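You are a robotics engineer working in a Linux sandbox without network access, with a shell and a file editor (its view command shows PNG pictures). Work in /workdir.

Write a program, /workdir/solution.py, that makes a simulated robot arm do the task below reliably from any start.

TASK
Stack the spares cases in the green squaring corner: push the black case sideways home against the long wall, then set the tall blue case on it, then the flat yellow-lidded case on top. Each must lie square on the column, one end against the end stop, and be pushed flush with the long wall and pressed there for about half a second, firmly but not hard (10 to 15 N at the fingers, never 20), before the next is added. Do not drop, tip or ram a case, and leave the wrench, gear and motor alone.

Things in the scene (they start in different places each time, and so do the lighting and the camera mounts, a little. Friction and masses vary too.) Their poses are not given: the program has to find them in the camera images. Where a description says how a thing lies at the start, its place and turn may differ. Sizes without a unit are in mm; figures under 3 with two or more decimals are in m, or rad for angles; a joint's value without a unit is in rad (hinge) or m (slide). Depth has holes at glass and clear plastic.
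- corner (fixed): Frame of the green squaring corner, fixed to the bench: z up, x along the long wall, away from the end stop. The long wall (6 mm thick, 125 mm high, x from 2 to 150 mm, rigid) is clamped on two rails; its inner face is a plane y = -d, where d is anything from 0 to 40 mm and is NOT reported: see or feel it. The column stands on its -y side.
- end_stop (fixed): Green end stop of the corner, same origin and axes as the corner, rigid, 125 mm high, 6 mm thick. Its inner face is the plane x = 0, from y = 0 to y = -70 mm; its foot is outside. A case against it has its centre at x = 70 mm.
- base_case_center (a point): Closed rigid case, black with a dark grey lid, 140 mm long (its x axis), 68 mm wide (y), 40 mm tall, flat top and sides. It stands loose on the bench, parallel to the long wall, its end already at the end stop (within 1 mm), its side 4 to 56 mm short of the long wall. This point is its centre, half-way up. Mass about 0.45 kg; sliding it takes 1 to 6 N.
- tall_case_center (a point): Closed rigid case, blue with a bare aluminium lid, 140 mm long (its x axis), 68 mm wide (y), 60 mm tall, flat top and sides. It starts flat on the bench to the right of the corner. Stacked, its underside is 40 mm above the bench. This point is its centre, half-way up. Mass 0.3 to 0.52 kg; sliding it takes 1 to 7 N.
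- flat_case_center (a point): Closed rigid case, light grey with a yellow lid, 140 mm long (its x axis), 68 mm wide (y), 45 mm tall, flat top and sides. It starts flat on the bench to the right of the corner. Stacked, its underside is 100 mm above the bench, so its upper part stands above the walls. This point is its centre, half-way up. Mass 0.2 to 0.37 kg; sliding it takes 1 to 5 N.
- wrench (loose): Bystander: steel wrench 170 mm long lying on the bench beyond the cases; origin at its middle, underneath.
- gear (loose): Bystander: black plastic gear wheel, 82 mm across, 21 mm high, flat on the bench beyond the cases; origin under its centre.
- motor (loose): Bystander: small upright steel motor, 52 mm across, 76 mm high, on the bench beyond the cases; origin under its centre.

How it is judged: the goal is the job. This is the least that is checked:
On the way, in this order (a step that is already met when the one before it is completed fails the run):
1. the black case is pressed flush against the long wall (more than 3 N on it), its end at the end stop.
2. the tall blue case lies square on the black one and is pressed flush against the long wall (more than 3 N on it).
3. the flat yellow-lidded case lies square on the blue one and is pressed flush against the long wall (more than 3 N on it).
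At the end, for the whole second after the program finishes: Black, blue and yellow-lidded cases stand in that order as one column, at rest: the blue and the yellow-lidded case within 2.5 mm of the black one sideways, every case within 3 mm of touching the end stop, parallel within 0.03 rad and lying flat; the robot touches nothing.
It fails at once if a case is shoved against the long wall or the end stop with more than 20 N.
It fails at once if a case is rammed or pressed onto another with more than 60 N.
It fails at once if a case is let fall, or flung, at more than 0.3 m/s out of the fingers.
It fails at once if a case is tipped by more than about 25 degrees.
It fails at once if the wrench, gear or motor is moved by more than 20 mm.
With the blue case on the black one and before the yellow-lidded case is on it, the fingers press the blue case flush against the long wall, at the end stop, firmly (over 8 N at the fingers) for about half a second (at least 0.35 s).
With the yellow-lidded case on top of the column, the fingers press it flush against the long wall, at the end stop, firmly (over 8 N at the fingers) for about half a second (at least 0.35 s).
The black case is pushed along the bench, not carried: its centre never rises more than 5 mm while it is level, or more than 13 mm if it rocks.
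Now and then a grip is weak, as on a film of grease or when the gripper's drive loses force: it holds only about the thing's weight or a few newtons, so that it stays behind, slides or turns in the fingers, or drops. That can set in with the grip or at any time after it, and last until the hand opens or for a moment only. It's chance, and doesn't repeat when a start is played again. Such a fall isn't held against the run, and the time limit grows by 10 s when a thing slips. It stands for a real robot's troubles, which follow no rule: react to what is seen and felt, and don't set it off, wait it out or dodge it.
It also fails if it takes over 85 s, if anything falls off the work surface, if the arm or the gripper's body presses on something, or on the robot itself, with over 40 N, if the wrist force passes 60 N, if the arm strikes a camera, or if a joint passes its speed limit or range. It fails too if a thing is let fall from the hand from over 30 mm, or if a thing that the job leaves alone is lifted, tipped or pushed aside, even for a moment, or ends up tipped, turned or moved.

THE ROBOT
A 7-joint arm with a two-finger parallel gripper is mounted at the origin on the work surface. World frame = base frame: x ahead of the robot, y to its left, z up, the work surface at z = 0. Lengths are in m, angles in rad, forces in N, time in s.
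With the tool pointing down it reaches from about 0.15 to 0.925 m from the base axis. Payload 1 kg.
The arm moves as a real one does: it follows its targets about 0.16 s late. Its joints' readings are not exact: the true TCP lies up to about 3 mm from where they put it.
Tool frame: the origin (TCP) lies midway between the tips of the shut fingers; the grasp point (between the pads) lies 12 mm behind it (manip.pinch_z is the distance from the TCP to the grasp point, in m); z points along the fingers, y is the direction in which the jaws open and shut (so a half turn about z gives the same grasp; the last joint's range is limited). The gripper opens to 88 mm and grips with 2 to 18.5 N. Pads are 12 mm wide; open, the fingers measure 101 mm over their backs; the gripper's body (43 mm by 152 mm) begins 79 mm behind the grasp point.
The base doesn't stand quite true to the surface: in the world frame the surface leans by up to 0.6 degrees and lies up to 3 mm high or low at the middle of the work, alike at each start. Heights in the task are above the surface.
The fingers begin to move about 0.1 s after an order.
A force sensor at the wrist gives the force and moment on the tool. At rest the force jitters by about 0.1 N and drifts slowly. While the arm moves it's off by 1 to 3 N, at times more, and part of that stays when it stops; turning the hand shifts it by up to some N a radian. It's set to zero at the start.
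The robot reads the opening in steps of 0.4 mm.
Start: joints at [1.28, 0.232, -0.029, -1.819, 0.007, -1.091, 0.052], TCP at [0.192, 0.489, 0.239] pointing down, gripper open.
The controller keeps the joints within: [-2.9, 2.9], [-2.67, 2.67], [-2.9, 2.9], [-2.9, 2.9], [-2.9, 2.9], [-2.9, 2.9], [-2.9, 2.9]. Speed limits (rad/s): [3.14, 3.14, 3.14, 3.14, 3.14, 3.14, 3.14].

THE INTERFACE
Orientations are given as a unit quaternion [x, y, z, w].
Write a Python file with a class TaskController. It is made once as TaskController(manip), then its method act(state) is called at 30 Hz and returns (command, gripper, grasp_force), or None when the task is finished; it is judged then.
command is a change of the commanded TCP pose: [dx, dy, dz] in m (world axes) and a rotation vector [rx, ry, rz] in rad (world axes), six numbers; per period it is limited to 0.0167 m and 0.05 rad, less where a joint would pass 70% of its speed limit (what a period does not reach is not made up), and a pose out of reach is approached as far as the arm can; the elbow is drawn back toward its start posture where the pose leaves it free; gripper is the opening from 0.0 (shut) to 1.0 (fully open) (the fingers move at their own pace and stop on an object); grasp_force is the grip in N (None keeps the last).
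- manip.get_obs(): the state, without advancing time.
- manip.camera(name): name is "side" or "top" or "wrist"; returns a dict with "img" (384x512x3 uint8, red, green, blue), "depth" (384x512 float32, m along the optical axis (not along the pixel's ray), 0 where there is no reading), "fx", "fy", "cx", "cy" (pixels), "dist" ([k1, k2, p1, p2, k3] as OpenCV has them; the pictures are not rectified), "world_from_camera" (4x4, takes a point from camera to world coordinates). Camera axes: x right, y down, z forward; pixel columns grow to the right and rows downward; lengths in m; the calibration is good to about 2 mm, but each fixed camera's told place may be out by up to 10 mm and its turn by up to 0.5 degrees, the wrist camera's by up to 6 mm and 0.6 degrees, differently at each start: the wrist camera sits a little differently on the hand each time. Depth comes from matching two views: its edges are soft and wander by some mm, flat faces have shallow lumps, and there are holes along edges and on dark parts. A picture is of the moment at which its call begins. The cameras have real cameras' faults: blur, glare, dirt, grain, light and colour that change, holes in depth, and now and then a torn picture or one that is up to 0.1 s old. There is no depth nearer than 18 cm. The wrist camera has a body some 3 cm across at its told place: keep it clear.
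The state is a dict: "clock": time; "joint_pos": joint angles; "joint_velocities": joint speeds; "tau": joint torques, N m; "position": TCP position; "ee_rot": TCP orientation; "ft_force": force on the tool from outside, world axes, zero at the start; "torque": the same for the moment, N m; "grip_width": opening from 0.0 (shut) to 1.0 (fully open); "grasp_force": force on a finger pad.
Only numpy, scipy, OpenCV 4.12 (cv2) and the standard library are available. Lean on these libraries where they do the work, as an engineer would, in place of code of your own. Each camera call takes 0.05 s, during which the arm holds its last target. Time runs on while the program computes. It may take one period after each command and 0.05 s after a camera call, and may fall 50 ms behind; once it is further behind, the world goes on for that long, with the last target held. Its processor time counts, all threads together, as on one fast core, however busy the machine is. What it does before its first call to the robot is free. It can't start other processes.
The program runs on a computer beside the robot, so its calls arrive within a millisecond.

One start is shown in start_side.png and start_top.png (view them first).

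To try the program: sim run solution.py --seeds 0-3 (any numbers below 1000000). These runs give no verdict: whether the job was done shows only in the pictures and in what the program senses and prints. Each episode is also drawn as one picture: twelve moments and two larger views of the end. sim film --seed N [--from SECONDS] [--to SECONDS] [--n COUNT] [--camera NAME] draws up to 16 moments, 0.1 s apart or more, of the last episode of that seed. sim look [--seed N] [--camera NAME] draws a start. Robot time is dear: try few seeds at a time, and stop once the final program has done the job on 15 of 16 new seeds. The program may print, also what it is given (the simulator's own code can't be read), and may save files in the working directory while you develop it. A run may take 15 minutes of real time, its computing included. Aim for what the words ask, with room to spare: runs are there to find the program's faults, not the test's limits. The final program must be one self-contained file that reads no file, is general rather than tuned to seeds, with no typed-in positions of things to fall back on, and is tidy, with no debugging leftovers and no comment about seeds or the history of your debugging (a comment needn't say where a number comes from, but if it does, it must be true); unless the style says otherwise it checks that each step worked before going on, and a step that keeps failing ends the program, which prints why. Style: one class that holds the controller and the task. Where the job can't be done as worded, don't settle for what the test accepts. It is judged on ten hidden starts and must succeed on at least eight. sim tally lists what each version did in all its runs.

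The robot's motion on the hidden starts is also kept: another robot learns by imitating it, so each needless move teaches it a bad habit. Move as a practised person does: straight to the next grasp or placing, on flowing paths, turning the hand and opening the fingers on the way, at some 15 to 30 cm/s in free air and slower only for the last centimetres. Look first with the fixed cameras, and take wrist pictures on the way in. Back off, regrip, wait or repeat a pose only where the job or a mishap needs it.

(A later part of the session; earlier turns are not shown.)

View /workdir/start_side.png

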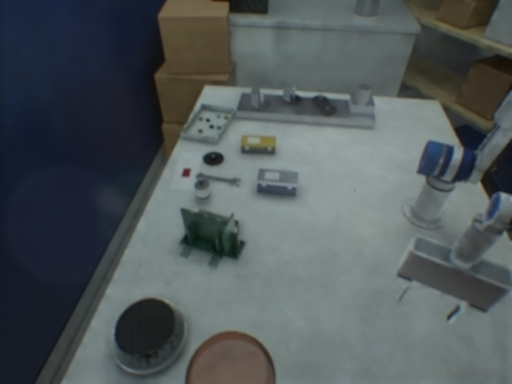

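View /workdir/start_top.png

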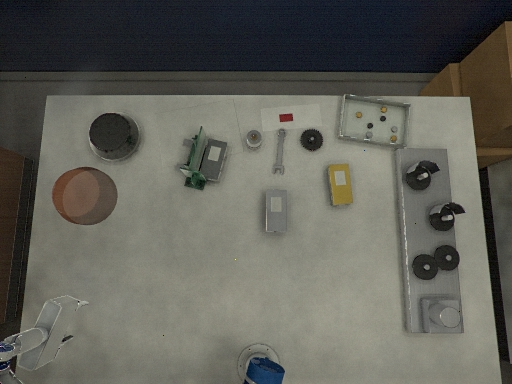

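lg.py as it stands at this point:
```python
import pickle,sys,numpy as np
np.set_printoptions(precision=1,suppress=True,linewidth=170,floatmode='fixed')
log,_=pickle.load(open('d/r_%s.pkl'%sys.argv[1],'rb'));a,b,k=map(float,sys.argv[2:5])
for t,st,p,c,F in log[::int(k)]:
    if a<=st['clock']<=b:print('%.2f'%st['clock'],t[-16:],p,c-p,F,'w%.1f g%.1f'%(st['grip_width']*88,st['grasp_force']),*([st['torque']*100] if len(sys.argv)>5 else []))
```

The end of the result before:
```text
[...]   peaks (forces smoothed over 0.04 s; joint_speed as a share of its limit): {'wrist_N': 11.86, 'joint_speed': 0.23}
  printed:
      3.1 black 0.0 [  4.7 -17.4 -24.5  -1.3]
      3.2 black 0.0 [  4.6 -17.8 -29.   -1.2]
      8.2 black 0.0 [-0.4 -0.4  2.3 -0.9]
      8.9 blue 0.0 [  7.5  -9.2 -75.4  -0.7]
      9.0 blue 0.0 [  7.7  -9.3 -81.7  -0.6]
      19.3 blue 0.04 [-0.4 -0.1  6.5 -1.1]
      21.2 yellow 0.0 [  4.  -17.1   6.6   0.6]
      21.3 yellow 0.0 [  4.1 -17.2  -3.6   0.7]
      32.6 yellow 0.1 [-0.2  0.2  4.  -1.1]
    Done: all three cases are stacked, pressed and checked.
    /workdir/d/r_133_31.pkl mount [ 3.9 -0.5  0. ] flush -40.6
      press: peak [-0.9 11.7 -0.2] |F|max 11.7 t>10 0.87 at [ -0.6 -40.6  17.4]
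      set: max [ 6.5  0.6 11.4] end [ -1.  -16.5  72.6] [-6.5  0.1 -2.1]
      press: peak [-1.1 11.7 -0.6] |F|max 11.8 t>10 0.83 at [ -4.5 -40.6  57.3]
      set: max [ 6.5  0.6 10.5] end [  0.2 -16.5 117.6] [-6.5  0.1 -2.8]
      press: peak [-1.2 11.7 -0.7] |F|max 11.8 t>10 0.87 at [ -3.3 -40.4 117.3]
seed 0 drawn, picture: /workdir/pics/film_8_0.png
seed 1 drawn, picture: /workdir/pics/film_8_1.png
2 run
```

View /workdir/pics/film_8_0.png

```bash
cd /workdir; python lg.py 111_39 2.3 20.3 3
```

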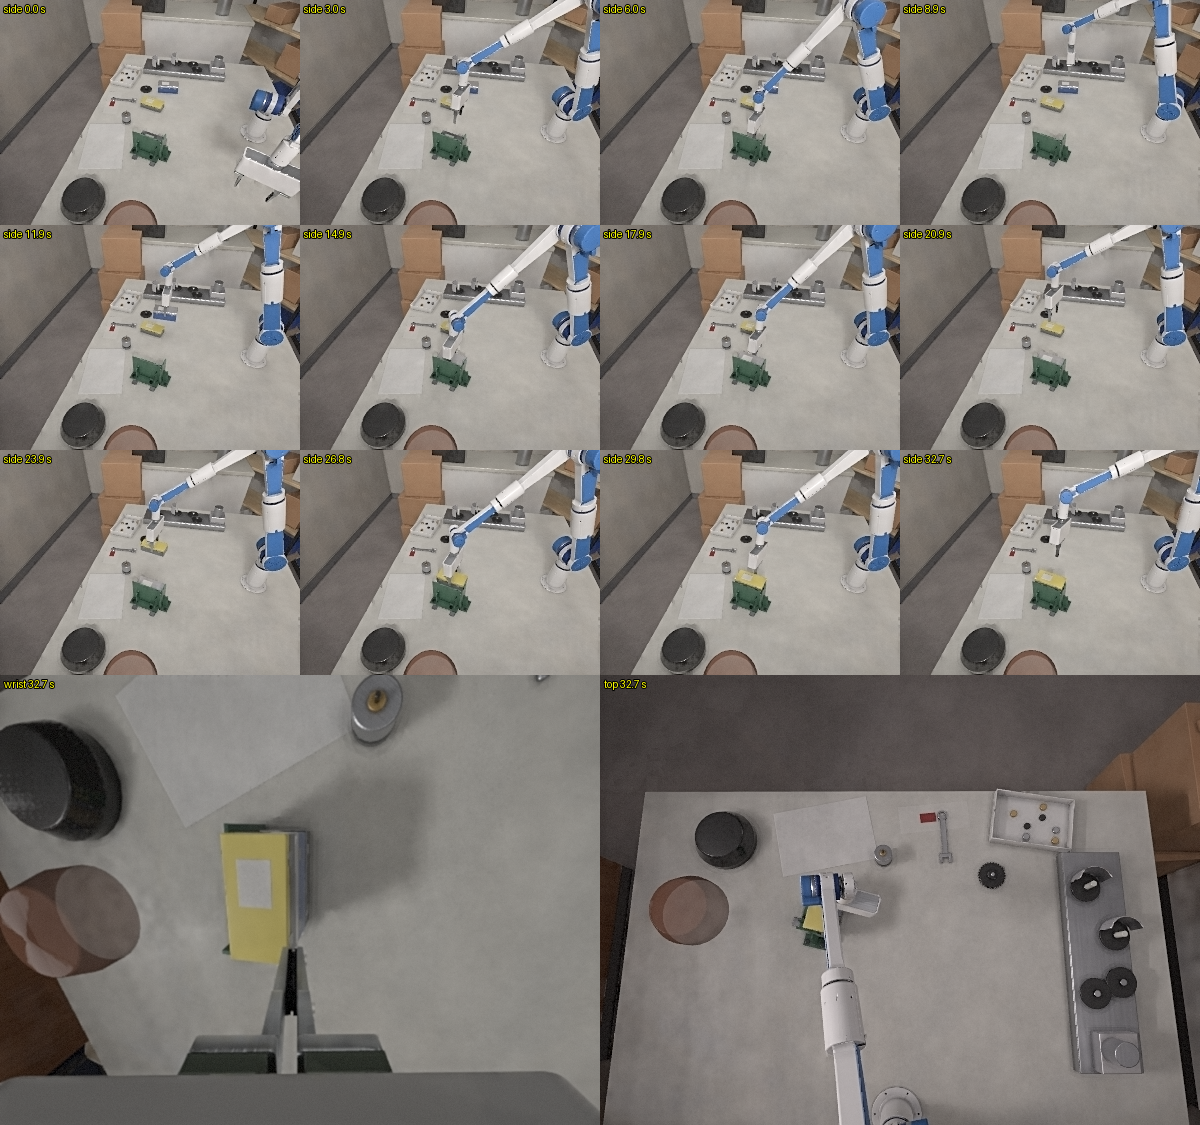

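```text
2.32 r/look_on_way_in [465.1 195.5 183.7] [ 35.1 -35.3  -7.8] [-1.4  0.3 -2.0] w87.9 g0.0
2.42 r/look_on_way_in [483.3 176.1 180.0] [ 32.4 -32.1  -8.9] [-2.5  1.8 -0.1] w87.9 g0.0
2.52 r/look_on_way_in [500.6 157.5 176.0] [ 25.7 -24.1 -11.4] [-1.3  3.0  0.3] w87.9 g0.0
2.62 r/look_on_way_in [515.1 141.0 171.0] [ 17.0 -12.5 -14.7] [-2.2  3.1  0.1] w87.9 g0.0
2.77 lower_fingertips [-10.8 -72.5 161.0] [  6.9   1.1 -15.6] [-3.4  1.0  0.7] w87.9 g0.0
2.92 lower_fingertips [ -5.1 -71.8 151.9] [  2.7   0.3 -17.8] [-3.5  1.8 -0.0] w87.9 g0.0
3.02 lower_fingertips [ -2.7 -70.9 144.1] [  1.3  -1.0 -22.9] [-2.6  3.5 -1.2] w76.6 g0.0
3.12 lower_fingertips [ -1.8 -71.0 132.5] [  0.9  -1.4 -25.8] [-3.2  1.9  0.2] w58.5 g0.0
3.22 lower_fingertips [ -1.2 -71.5 119.0] [  0.6  -1.5 -27.3] [-2.7  3.1 -0.8] w40.1 g0.0
3.32 lower_fingertips [ -0.8 -72.1 104.5] [  0.4  -1.4 -27.6] [-4.0  3.3  0.0] w21.3 g0.0
3.42 lower_fingertips [ -0.5 -72.8  89.7] [  0.4  -1.1 -26.1] [-1.8  2.6 -0.7] w4.6 g0.0
3.52 lower_fingertips [ -0.3 -73.4  75.4] [  0.3  -0.7 -23.8] [-3.2  1.5  0.7] w0.7 g0.0
3.62 lower_fingertips [ -0.1 -73.8  62.3] [  0.1  -0.4 -21.2] [-2.5  2.5  0.9] w0.4 g0.0
3.72 lower_fingertips [  0.0 -74.0  50.7] [ -0.1  -0.1 -19.5] [-2.5  2.5 -0.0] w0.4 g0.0
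3.82 lower_fingertips [  0.1 -74.1  40.3] [ -0.2  -0.1 -16.8] [-3.7  1.8 -0.0] w0.4 g0.0
3.92 lower_fingertips [  0.1 -74.1  31.0] [ -0.1  -0.1 -12.2] [-3.0  1.9  0.7] w0.4 g0.0
4.02 lower_fingertips [ -0.1 -74.0  23.9] [ 0.0 -0.1 -6.9] [-2.3  1.5 -0.3] w0.4 g0.0
4.12 lower_fingertips [ -0.1 -74.1  19.7] [ 0.0 -0.1 -2.7] [-3.2  2.4 -0.0] w0.4 g0.0
4.22 square/press [  0.1 -74.1  18.2] [-0.1  0.7 -1.2] [-0.1 -0.2 -0.3] w0.4 g0.0
4.32 square/press [  0.1 -73.8  17.5] [-0.2  2.5 -0.5] [ 0.1 -0.4  0.0] w0.4 g0.0
4.42 square/press [ -0.0 -72.8  17.0] [-0.2  4.6 -0.0] [ 0.5 -0.3  0.1] w0.4 g0.0
4.52 square/press [ -0.5 -70.7  16.7] [0.2 6.6 0.3] [ 0.1 -0.1  0.2] w0.4 g0.0
4.62 square/press [ -1.1 -68.3  16.5] [0.8 8.1 0.5] [0.3 0.1 0.1] w0.4 g0.0
4.72 square/press [ -0.8 -65.3  16.8] [0.3 9.1 0.2] [0.4 0.8 0.5] w0.4 g0.3
4.82 square/press [ -0.5 -61.2  17.4] [-0.1  9.0 -0.4] [0.2 0.7 0.9] w0.4 g0.4
4.92 square/press [ -0.3 -56.4  17.7] [-0.4  8.2 -0.7] [-0.1  0.4  0.5] w0.4 g0.3
5.02 square/press [ -0.3 -52.0  17.6] [-0.4  7.8 -0.6] [-0.1  0.9  0.4] w0.4 g0.4
5.12 square/press [ -0.4 -47.8  17.6] [-0.5  7.6 -0.6] [0.7 0.8 0.3] w0.4 g0.4
5.22 quare/press/feel [ -0.5 -43.6  17.6] [-0.5  6.0 -0.6] [-0.4  1.1 -0.4] w0.4 g0.4
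5.32 quare/press/feel [ -0.3 -42.0  17.5] [-0.8  6.2 -0.5] [ 1.0  4.5 -3.1] w0.4 g2.3
5.42 quare/press/feel [ -0.3 -41.9  17.4] [-1.1  7.4 -0.2] [ 1.7  7.4 -5.8] w0.4 g3.9
5.52 quare/press/feel [ -0.3 -41.8  17.4] [-1.3  8.1  0.3] [ 2.2 10.1 -8.9] w0.4 g5.0
5.62 quare/press/feel [ -0.3 -41.8  17.3] [-1.7  8.4  0.9] [  2.7  11.0 -10.7] w0.4 g5.6
5.72 quare/press/feel [ -0.3 -41.8  17.4] [-2.0  8.6  1.3] [ 2.8 11.9 -7.4] w0.4 g6.0
5.82 quare/press/feel [ -0.3 -41.8  17.5] [-2.2  8.8  1.5] [ 1.2 11.4 -4.9] w0.4 g5.8
5.92 quare/press/feel [ -0.4 -41.8  17.5] [-2.3  9.1  1.6] [ 0.3 11.2 -3.2] w0.4 g5.7
6.02 quare/press/feel [ -0.4 -41.8  17.5] [-2.5  9.3  1.7] [-0.1 11.2 -2.1] w0.4 g5.7
6.12 square [ -0.4 -41.8  17.6] [-2.2  7.8  1.5] [-0.4 11.3 -1.5] w0.4 g5.7
6.22 square [ -0.4 -41.8  17.6] [-1.6  3.9  1.0] [-0.5 10.5 -1.4] w0.4 g5.2
6.32 square [ -0.4 -41.9  17.6] [-0.8 -1.8  0.4] [-0.2  7.6 -1.1] w0.4 g3.8
6.42 square [ -0.3 -42.0  17.5] [-0.1 -6.8  1.8] [ 0.2  3.0 -0.3] w0.4 g1.6
6.52 square [ -0.6 -42.4  18.1] [ 0.5 -9.8  8.9] [0.8 0.1 0.3] w0.4 g0.0
6.62 square [ -0.9 -45.9  21.8] [ 0.9 -8.0 19.1] [ 0.5 -0.5  0.3] w0.4 g0.0
6.72 square [ -1.3 -49.1  30.8] [ 1.3 -6.5 29.4] [-0.7  0.2 -0.5] w0.4 g0.0
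6.82 square [ -2.2 -51.8  45.1] [ 2.2 -5.5 35.0] [-0.2  0.2  0.5] w0.4 g0.0
6.92 square [ -1.5 -54.1  63.7] [ 1.5 -5.1 36.4] [ 1.5 -0.1 -0.9] w0.4 g0.0
7.02 square [ -1.0 -56.1  83.2] [ 2.0 -9.6 33.2] [ 0.4 -0.0 -0.5] w0.4 g0.0
7.17 k/look_on_way_in [  0.1 -61.6 109.9] [  3.7 -18.1  17.8] [ 0.3 -1.5 -2.0] w0.4 g0.0
7.27 k/look_on_way_in [  1.3 -69.2 120.3] [  6.8 -32.0  13.3] [ 1.1 -1.2  0.1] w2.5 g0.0
7.37 k/look_on_way_in [  4.4 -84.0 127.9] [  9.2 -43.4   8.0] [-0.2 -1.0 -0.5] w17.7 g0.0
7.47 k/look_on_way_in [   9.2 -105.8  132.9] [  9.9 -48.0   5.4] [ 1.3 -1.4 -0.1] w35.8 g0.0
7.57 k/look_on_way_in [  14.4 -130.9  136.1] [ 10.1 -49.3   4.6] [ 0.0 -1.1  1.0] w54.6 g0.0
7.67 k/look_on_way_in [  19.8 -156.9  138.6] [ 10.1 -49.6   4.4] [ 1.5 -0.4  1.1] w73.4 g0.0
7.77 k/look_on_way_in [  25.3 -183.2  141.0] [ 10.1 -49.6   4.4] [ 1.2 -1.0 -0.2] w85.8 g0.0
7.87 k/look_on_way_in [  30.8 -209.4  143.7] [ 10.1 -49.7   4.1] [ 0.0 -0.9 -0.9] w87.9 g0.0
7.97 k/look_on_way_in [  36.4 -235.7  146.9] [ 10.0 -49.8   3.2] [ 0.4 -0.9 -0.4] w87.9 g0.0
8.07 k/look_on_way_in [  41.9 -262.0  149.7] [  9.9 -49.8   2.9] [ 1.4 -1.9  0.0] w87.9 g0.0
8.17 k/look_on_way_in [  47.4 -288.3  152.1] [  9.9 -49.9   2.8] [ 1.8 -0.3 -0.5] w87.9 g0.0
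8.27 k/look_on_way_in [  52.8 -314.6  154.5] [  9.9 -49.9   2.8] [-0.2 -1.0  0.3] w87.9 g0.0
8.37 k/look_on_way_in [  58.3 -340.9  156.8] [  9.8 -49.9   2.8] [0.8 1.0 0.2] w87.9 g0.0
8.47 k/look_on_way_in [  63.8 -367.2  159.2] [  9.8 -49.9   2.8] [ 1.5 -0.2  0.1] w87.9 g0.0
8.57 k/look_on_way_in [  69.3 -393.5  161.6] [  9.8 -50.0   2.8] [-0.6 -0.6  1.3] w87.9 g0.0
8.67 k/look_on_way_in [  74.7 -419.8  164.0] [  9.4 -48.1   1.9] [-0.0  0.1  1.2] w87.9 g0.0
8.77 k/look_on_way_in [  80.1 -445.7  166.1] [  7.5 -39.1  -2.4] [-1.3 -1.4  0.2] w87.9 g0.0
8.87 k/look_on_way_in [  84.6 -468.0  166.6] [  4.9 -25.6  -8.6] [ 1.2 -0.6  1.1] w87.9 g0.0
9.02 k/look_on_way_in [  87.6 -489.9  161.2] [  2.2  -5.4 -12.5] [ 0.7 -0.4 -0.4] w87.9 g0.0
9.17 stack/pick [  90.2 -494.9  152.8] [ -0.5  -0.6 -14.5] [-1.1 -0.7  0.6] w87.9 g0.0
9.27 stack/pick [  90.7 -495.0  146.1] [ -1.5  -1.1 -19.8] [-1.4 -0.9  0.1] w87.9 g0.0
9.37 stack/pick [  90.4 -495.2  136.5] [ -2.1  -2.0 -23.6] [-0.8 -0.9  0.3] w87.9 g0.0
9.47 stack/pick [  89.5 -496.0  124.3] [ -2.4  -2.7 -26.0] [-1.1 -0.3  0.0] w87.9 g0.0
9.57 stack/pick [  88.3 -497.3  110.6] [ -2.1  -2.5 -25.7] [-1.4 -0.5  0.2] w87.9 g0.0
9.67 stack/pick [  87.0 -498.6   96.6] [ -1.4  -1.8 -23.6] [-1.3 -0.2 -0.4] w87.9 g0.0
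9.77 stack/pick [  86.1 -499.7   83.6] [ -0.6  -0.9 -21.1] [-0.5 -1.2  0.3] w87.9 g0.0
9.87 stack/pick [  85.7 -500.3   72.0] [ -0.2  -0.3 -19.5] [-0.4 -0.5  0.7] w87.9 g0.0
9.97 stack/pick [  85.7 -500.4   61.6] [ -0.2  -0.2 -18.3] [ 0.6 -0.9  1.3] w87.9 g0.0
10.07 stack/pick [  85.7 -500.4   51.7] [ -0.2  -0.2 -14.8] [-0.8 -1.4  1.1] w87.9 g0.0
10.17 stack/pick [  85.5 -500.4   43.3] [-0.0 -0.2 -9.8] [-0.2 -1.5  0.8] w87.9 g0.0
10.27 stack/pick [  85.5 -500.4   37.5] [ 0.0 -0.2 -4.6] [-0.3 -0.5  0.9] w87.9 g0.0
10.37 stack/pick [  85.5 -500.4   34.6] [ 0.0 -0.1 -1.7] [-0.8 -0.4  0.6] w87.9 g0.0
10.47 stack/pick [  85.7 -500.5   33.8] [-0.2 -0.1 -0.9] [-0.9 -1.1  0.4] w76.6 g0.0
10.57 stack/carry [  85.8 -500.9   33.7] [-0.3  0.3  1.1] [ 0.6 -0.9 -3.3] w67.7 g18.5
10.67 stack/carry [  85.9 -500.9   33.8] [-0.4  0.4  9.1] [-0.5 -0.5 -0.7] w67.7 g18.5
10.77 stack/carry [  83.7 -499.5   35.1] [ 1.8 -1.0 21.7] [ 0.0 -0.4  5.0] w67.7 g18.5
10.87 stack/carry [  82.1 -499.0   43.4] [ 3.4 -1.5 32.8] [0.2 0.0 5.6] w67.7 g18.5
10.97 stack/carry [  83.1 -499.5   59.3] [ 2.4 -1.0 36.8] [-1.1 -1.2  5.3] w67.7 g18.5
11.07 stack/carry [  84.5 -500.1   78.8] [ 0.6  1.9 35.6] [-1.6 -0.9  5.4] w67.7 g18.5
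11.17 stack/carry [  84.5 -500.1   98.0] [-1.4 12.2 28.6] [ 0.7 -0.7  4.8] w67.7 g18.5
11.27 stack/carry [  83.7 -496.2  114.5] [-4.1 26.4 18.4] [-0.4  0.3  3.5] w67.7 g18.5
11.37 stack/carry [  83.2 -484.3  126.5] [-8.4 39.9  7.2] [-1.2  0.8  4.1] w67.7 g18.5
11.47 stack/carry [  80.4 -464.6  132.5] [-10.6  46.7   1.2] [-1.2  0.5  5.9] w67.7 g18.5
11.57 stack/carry [  75.1 -439.7  134.0] [-10.3  48.4  -0.4] [-0.1 -0.5  4.6] w67.7 g18.5
11.67 stack/carry [  70.0 -413.6  134.3] [-10.3  48.8  -0.8] [-1.1  0.6  3.6] w67.7 g18.5
11.77 stack/carry [  64.9 -387.6  134.5] [-10.2  49.3  -1.0] [-0.9  0.7  4.3] w67.7 g18.5
11.87 stack/carry [  59.8 -361.7  134.6] [-10.1  49.9  -1.1] [0.5 0.6 4.4] w67.7 g18.5
11.97 stack/carry [  54.8 -335.2  134.5] [-10.2  49.9  -1.2] [-1.4  0.1  5.3] w67.7 g18.5
12.07 stack/carry [  49.8 -308.6  134.5] [-10.2  49.9  -1.2] [-1.3 -0.3  5.0] w67.7 g18.5
12.17 stack/carry [  44.8 -282.1  134.5] [-10.2  49.9  -1.2] [-1.1  0.1  5.8] w67.7 g18.5
12.27 stack/carry [  39.8 -255.6  134.4] [-10.3  50.0  -1.2] [-0.5 -0.9  4.9] w67.7 g18.5
12.37 stack/carry [  34.8 -229.1  134.4] [-10.3  50.0  -1.2] [-0.8 -0.9  5.9] w67.7 g18.5
12.47 stack/carry [  29.5 -202.7  134.3] [-10.0  50.1  -1.2] [ 0.3 -1.6  4.0] w67.7 g18.5
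12.57 stack/carry [  23.7 -176.5  134.5] [-8.8 49.3 -2.0] [-0.1 -2.3  4.5] w67.7 g18.5
12.67 stack/carry [  18.9 -150.3  134.6] [-7.1 44.7 -4.4] [0.0 0.7 4.8] w67.7 g18.5
12.77 stack/carry [  14.8 -125.9  133.6] [-4.6 38.1 -7.4] [-0.1  0.1  4.1] w67.7 g18.5
12.87 stack/carry [  11.7 -105.0  131.1] [ -1.7  31.5 -10.5] [-0.4 -0.0  4.4] w67.7 g18.5
12.97 stack/carry [ 10.1 -87.6 126.8] [ -0.1  28.0 -12.1] [-1.7 -0.1  3.3] w67.7 g18.5
13.07 stack/carry [  9.7 -72.8 121.4] [  0.3  27.0 -12.5] [-1.4 -0.6  4.4] w67.7 g18.5
13.17 stack/carry [ 10.0 -58.6 115.2] [ -0.1  25.8 -12.2] [-0.8  0.3  3.8] w67.7 g18.5
13.27 stack/carry [ 10.1 -44.7 108.9] [ -0.6  20.9 -11.7] [-0.1 -0.7  4.7] w67.7 g18.5
13.37 stack/carry [ 10.1 -32.4 102.7] [ -1.2  13.7 -11.4] [-1.3 -0.7  5.1] w67.7 g18.5
13.47 stack/carry [  9.5 -24.0  96.7] [ -1.6   6.2 -11.3] [-0.4 -0.4  3.9] w67.7 g18.5
13.57 stack/carry [  8.8 -19.5  90.9] [ -1.8   1.8 -10.7] [-0.5 -0.2  4.9] w67.7 g18.5
13.67 stack/carry [  8.7 -17.0  85.8] [-2.4 -0.8 -9.1] [-1.3 -0.1  4.5] w67.7 g18.5
13.77 stack/carry [  7.2 -16.6  80.9] [-1.1 -1.2 -5.8] [-0.9  0.1  3.9] w67.7 g18.5
13.87 ck/set_down/feel [  6.3 -16.9  77.6] [-0.3 -0.9 -3.7] [ 0.2 -0.2  0.1] w67.7 g18.5
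13.97 ck/set_down/feel [  6.3 -17.3  75.8] [-0.3 -0.5 -3.5] [ 0.3 -0.1 -0.3] w67.7 g18.5
14.07 ck/set_down/feel [  6.4 -17.5  74.3] [-0.4 -0.3 -3.6] [-0.2 -0.7 -0.1] w67.7 g18.5
14.17 ck/set_down/feel [  6.3 -17.6  72.7] [-0.3 -0.2 -3.5] [-0.1 -0.6 -0.2] w67.7 g18.5
14.27 ck/set_down/feel [  6.4 -17.5  72.0] [-1.1 -0.3 -2.6] [ 1.5  0.6 -8.0] w67.7 g18.5
14.37 ck/set_down/feel [  6.9 -17.4  72.0] [-3.6 -0.4 -1.8] [ 1.4  0.5 -9.4] w67.7 g18.5
14.47 ck/set_down/feel [  7.0 -17.3  72.0] [-5.5 -0.4 -1.1] [  0.0   0.8 -10.3] w67.7 g18.5
14.57 ck/set_down/feel [  6.4 -17.2  72.1] [-6.3 -0.5 -0.5] [-2.1  0.2 -7.3] w67.7 g18.5
14.67 ck/set_down/feel [  3.7 -17.1  72.1] [-4.9 -0.6 -0.0] [-1.7 -0.2 -7.0] w67.7 g18.5
14.77 ck/set_down/feel [  1.1 -17.2  72.1] [-3.6 -0.6  0.4] [-1.6 -0.6 -6.5] w67.7 g18.5
14.87 ck/set_down/feel [  0.4 -17.4  72.2] [-3.6 -0.4  0.4] [-6.1 -1.4 -0.1] w67.7 g18.5
14.97 set_down/release [  0.4 -17.7  72.4] [-0.0  0.2 -0.2] [-7.0 -1.5  0.3] w67.7 g18.5
15.07 stack/set_down [ -1.6 -18.5  72.2] [2.0 1.0 0.5] [ 3.2  0.7 -2.2] w73.0 g0.0
15.17 stack/set_down [ -1.8 -18.5  72.3] [2.0 0.9 5.0] [ 3.3  0.4 -2.2] w75.5 g0.0
15.27 stack/set_down [ -1.7 -18.4  73.3] [ 1.5  0.6 12.9] [ 2.8  0.5 -1.9] w75.9 g0.0
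15.37 stack/set_down [ -1.6 -18.0  78.6] [ 0.8 -0.1 20.9] [ 2.5  0.8 -1.7] w75.9 g0.0
15.47 lower_fingertips [ -1.4 -17.7  88.9] [ 0.1 -3.6 22.0] [ 3.0  0.4 -1.9] w75.9 g0.0
15.57 lower_fingertips [ -1.2 -17.9 101.3] [ -0.3 -11.1  16.3] [ 2.4  0.4 -2.4] w75.9 g0.0
15.67 lower_fingertips [  0.1 -22.2 112.3] [ -1.7 -18.8   7.7] [ 1.6 -0.2 -2.0] w73.7 g0.0
15.77 lower_fingertips [ -0.2 -30.5 118.5] [ -1.5 -24.0   1.5] [ 2.4 -0.0 -2.5] w58.8 g0.0
15.87 lower_fingertips [ -0.6 -42.8 120.8] [ -1.0 -20.6  -2.8] [ 2.3 -0.6 -1.7] w40.4 g0.0
15.97 lower_fingertips [ -0.6 -55.1 120.8] [ -1.1 -12.9  -7.8] [ 3.0  0.0 -1.8] w22.0 g0.0
16.07 lower_fingertips [ -0.2 -63.7 118.4] [ -1.4  -4.8 -13.4] [ 2.2  0.9 -2.6] w4.6 g0.0
16.17 lower_fingertips [  0.3 -67.7 113.9] [ -1.9  -0.7 -18.9] [ 2.9  1.0 -2.6] w0.7 g0.0
16.27 lower_fingertips [  0.1 -68.2 105.7] [ -1.7  -0.3 -20.7] [ 2.4  1.0 -2.4] w0.4 g0.0
16.37 lower_fingertips [ -0.8 -67.9  95.1] [ -0.8  -0.5 -20.1] [ 2.5  1.5 -2.3] w0.4 g0.0
16.47 lower_fingertips [ -1.3 -67.9  84.4] [ -0.3  -0.6 -18.3] [ 3.4  0.5 -2.7] w0.4 g0.0
16.57 lower_fingertips [ -1.6 -68.0  74.3] [ -0.0  -0.5 -14.1] [ 3.2  0.3 -2.4] w0.4 g0.0
16.67 lower_fingertips [ -1.8 -68.2  66.2] [ 0.1 -0.3 -8.9] [ 3.1  0.1 -2.8] w0.4 g0.0
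16.77 lower_fingertips [ -1.8 -68.3  60.9] [ 0.1 -0.1 -3.9] [ 3.2  0.5 -2.3] w0.4 g0.0
16.87 square/press [ -1.6 -68.4  58.5] [ 0.0  0.3 -1.5] [-0.3  0.2 -0.0] w0.4 g0.0
16.97 square/press [ -1.4 -68.3  57.9] [-0.3  1.8 -0.9] [-0.1  0.6 -0.0] w0.4 g0.0
17.07 square/press [ -1.3 -68.2  57.6] [-0.4  4.5 -0.6] [-0.3  0.7 -0.1] w0.4 g0.0
17.17 square/press [ -2.1 -67.0  57.0] [ 0.2  7.2 -0.0] [ 0.1  0.3 -0.4] w0.4 g0.0
17.27 square/press [ -2.3 -63.9  56.9] [0.3 8.1 0.1] [-0.0  0.6 -0.2] w0.4 g0.0
17.37 square/press [ -2.1 -59.8  57.1] [-0.1  8.0 -0.1] [-0.0  0.5  0.3] w0.4 g0.0
17.47 square/press [ -2.1 -55.8  57.2] [-0.2  8.0 -0.2] [-0.2  1.2  0.2] w0.4 g0.4
17.57 square/press [ -2.1 -51.6  57.2] [-0.2  7.8 -0.2] [0.5 0.0 1.1] w0.4 g0.4
17.67 quare/press/feel [ -2.3 -47.5  57.2] [-0.3  6.9 -0.2] [0.6 0.9 0.3] w0.4 g0.3
17.77 quare/press/feel [ -2.3 -43.5  57.2] [-0.3  5.0 -0.3] [0.4 0.8 0.7] w0.4 g0.3
17.87 quare/press/feel [ -2.2 -41.7  57.1] [-0.6  5.0 -0.3] [-0.6  5.7 -1.7] w0.4 g2.9
17.97 quare/press/feel [ -2.2 -41.7  57.1] [-0.7  6.2 -0.1] [ 0.5  7.6 -3.7] w0.4 g3.7
18.07 quare/press/feel [ -2.2 -41.6  57.0] [-0.9  7.0  0.1] [ 0.9  8.9 -4.8] w0.4 g4.5
18.17 quare/press/feel [ -2.2 -41.6  57.0] [-1.1  7.6  0.3] [ 0.8  9.9 -4.6] w0.4 g4.9
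18.27 quare/press/feel [ -2.2 -41.6  57.1] [-1.2  8.0  0.5] [ 0.6 10.5 -4.0] w0.4 g5.2
18.37 quare/press/feel [ -2.2 -41.6  57.1] [-1.3  8.4  0.7] [ 0.2 11.0 -3.7] w0.4 g5.3
18.47 quare/press/feel [ -2.2 -41.6  57.1] [-1.5  8.7  0.8] [-0.1 11.2 -3.0] w0.4 g5.4
18.57 quare/press/feel [ -2.2 -41.6  57.1] [-1.5  8.9  0.9] [-0.3 11.3 -2.9] w0.4 g5.5
18.67 quare/press/feel [ -2.2 -41.6  57.1] [-1.6  9.1  1.0] [-0.4 11.6 -2.5] w0.4 g5.6
18.77 square [ -2.2 -41.6  57.1] [-1.6  9.0  1.0] [-0.6 11.7 -2.3] w0.4 g5.7
18.87 square [ -2.2 -41.6  57.1] [-1.1  6.7  0.9] [-0.8 11.6 -2.2] w0.4 g5.7
18.97 square [ -2.2 -41.6  57.1] [-0.2  2.0  0.6] [-0.2 10.6 -1.9] w0.4 g5.2
19.07 square [ -2.1 -41.7  57.1] [ 0.9 -3.7  0.2] [ 1.5  6.3 -1.0] w0.4 g2.9
19.17 square [ -2.0 -41.9  57.1] [ 1.6 -8.1  4.0] [ 1.1  1.7 -1.0] w0.4 g0.7
19.27 square [ -0.9 -43.3  58.7] [ 0.9 -9.4 12.3] [0.7 0.2 0.4] w0.4 g0.0
19.37 square [ -1.1 -46.9  64.1] [ 1.1 -7.1 22.8] [-0.1  0.5  1.1] w0.4 g0.0
19.47 square [ -2.3 -50.1  74.5] [ 2.3 -5.4 32.4] [0.9 0.7 0.8] w0.4 g0.0
19.57 square [ -1.5 -52.5  91.1] [ 1.5 -4.5 35.7] [-0.4  0.7  0.5] w0.4 g0.0
19.67 square [ -1.0 -54.0 110.2] [ 1.0 -4.5 36.5] [ 0.3 -0.3  1.3] w0.4 g0.0
19.77 square [ -0.7 -55.7 129.9] [ 1.1 -5.1 36.0] [-0.1  0.7 -0.3] w0.4 g0.0
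19.87 square [ -0.5 -57.3 149.6] [  4.6 -11.6  29.2] [0.7 1.8 1.1] w0.4 g0.0
20.02 k/look_on_way_in [  2.4 -63.4 172.7] [  9.1 -20.3  11.9] [ 0.2 -0.1  0.6] w0.4 g0.0
20.12 k/look_on_way_in [  6.1 -72.2 179.9] [ 16.6 -33.0   3.4] [-0.4  0.2 -0.0] w6.7 g0.0
20.22 k/look_on_way_in [ 14.3 -87.9 183.7] [ 20.7 -41.0  -4.2] [ 1.2  0.6 -0.6] w23.8 g0.0
```

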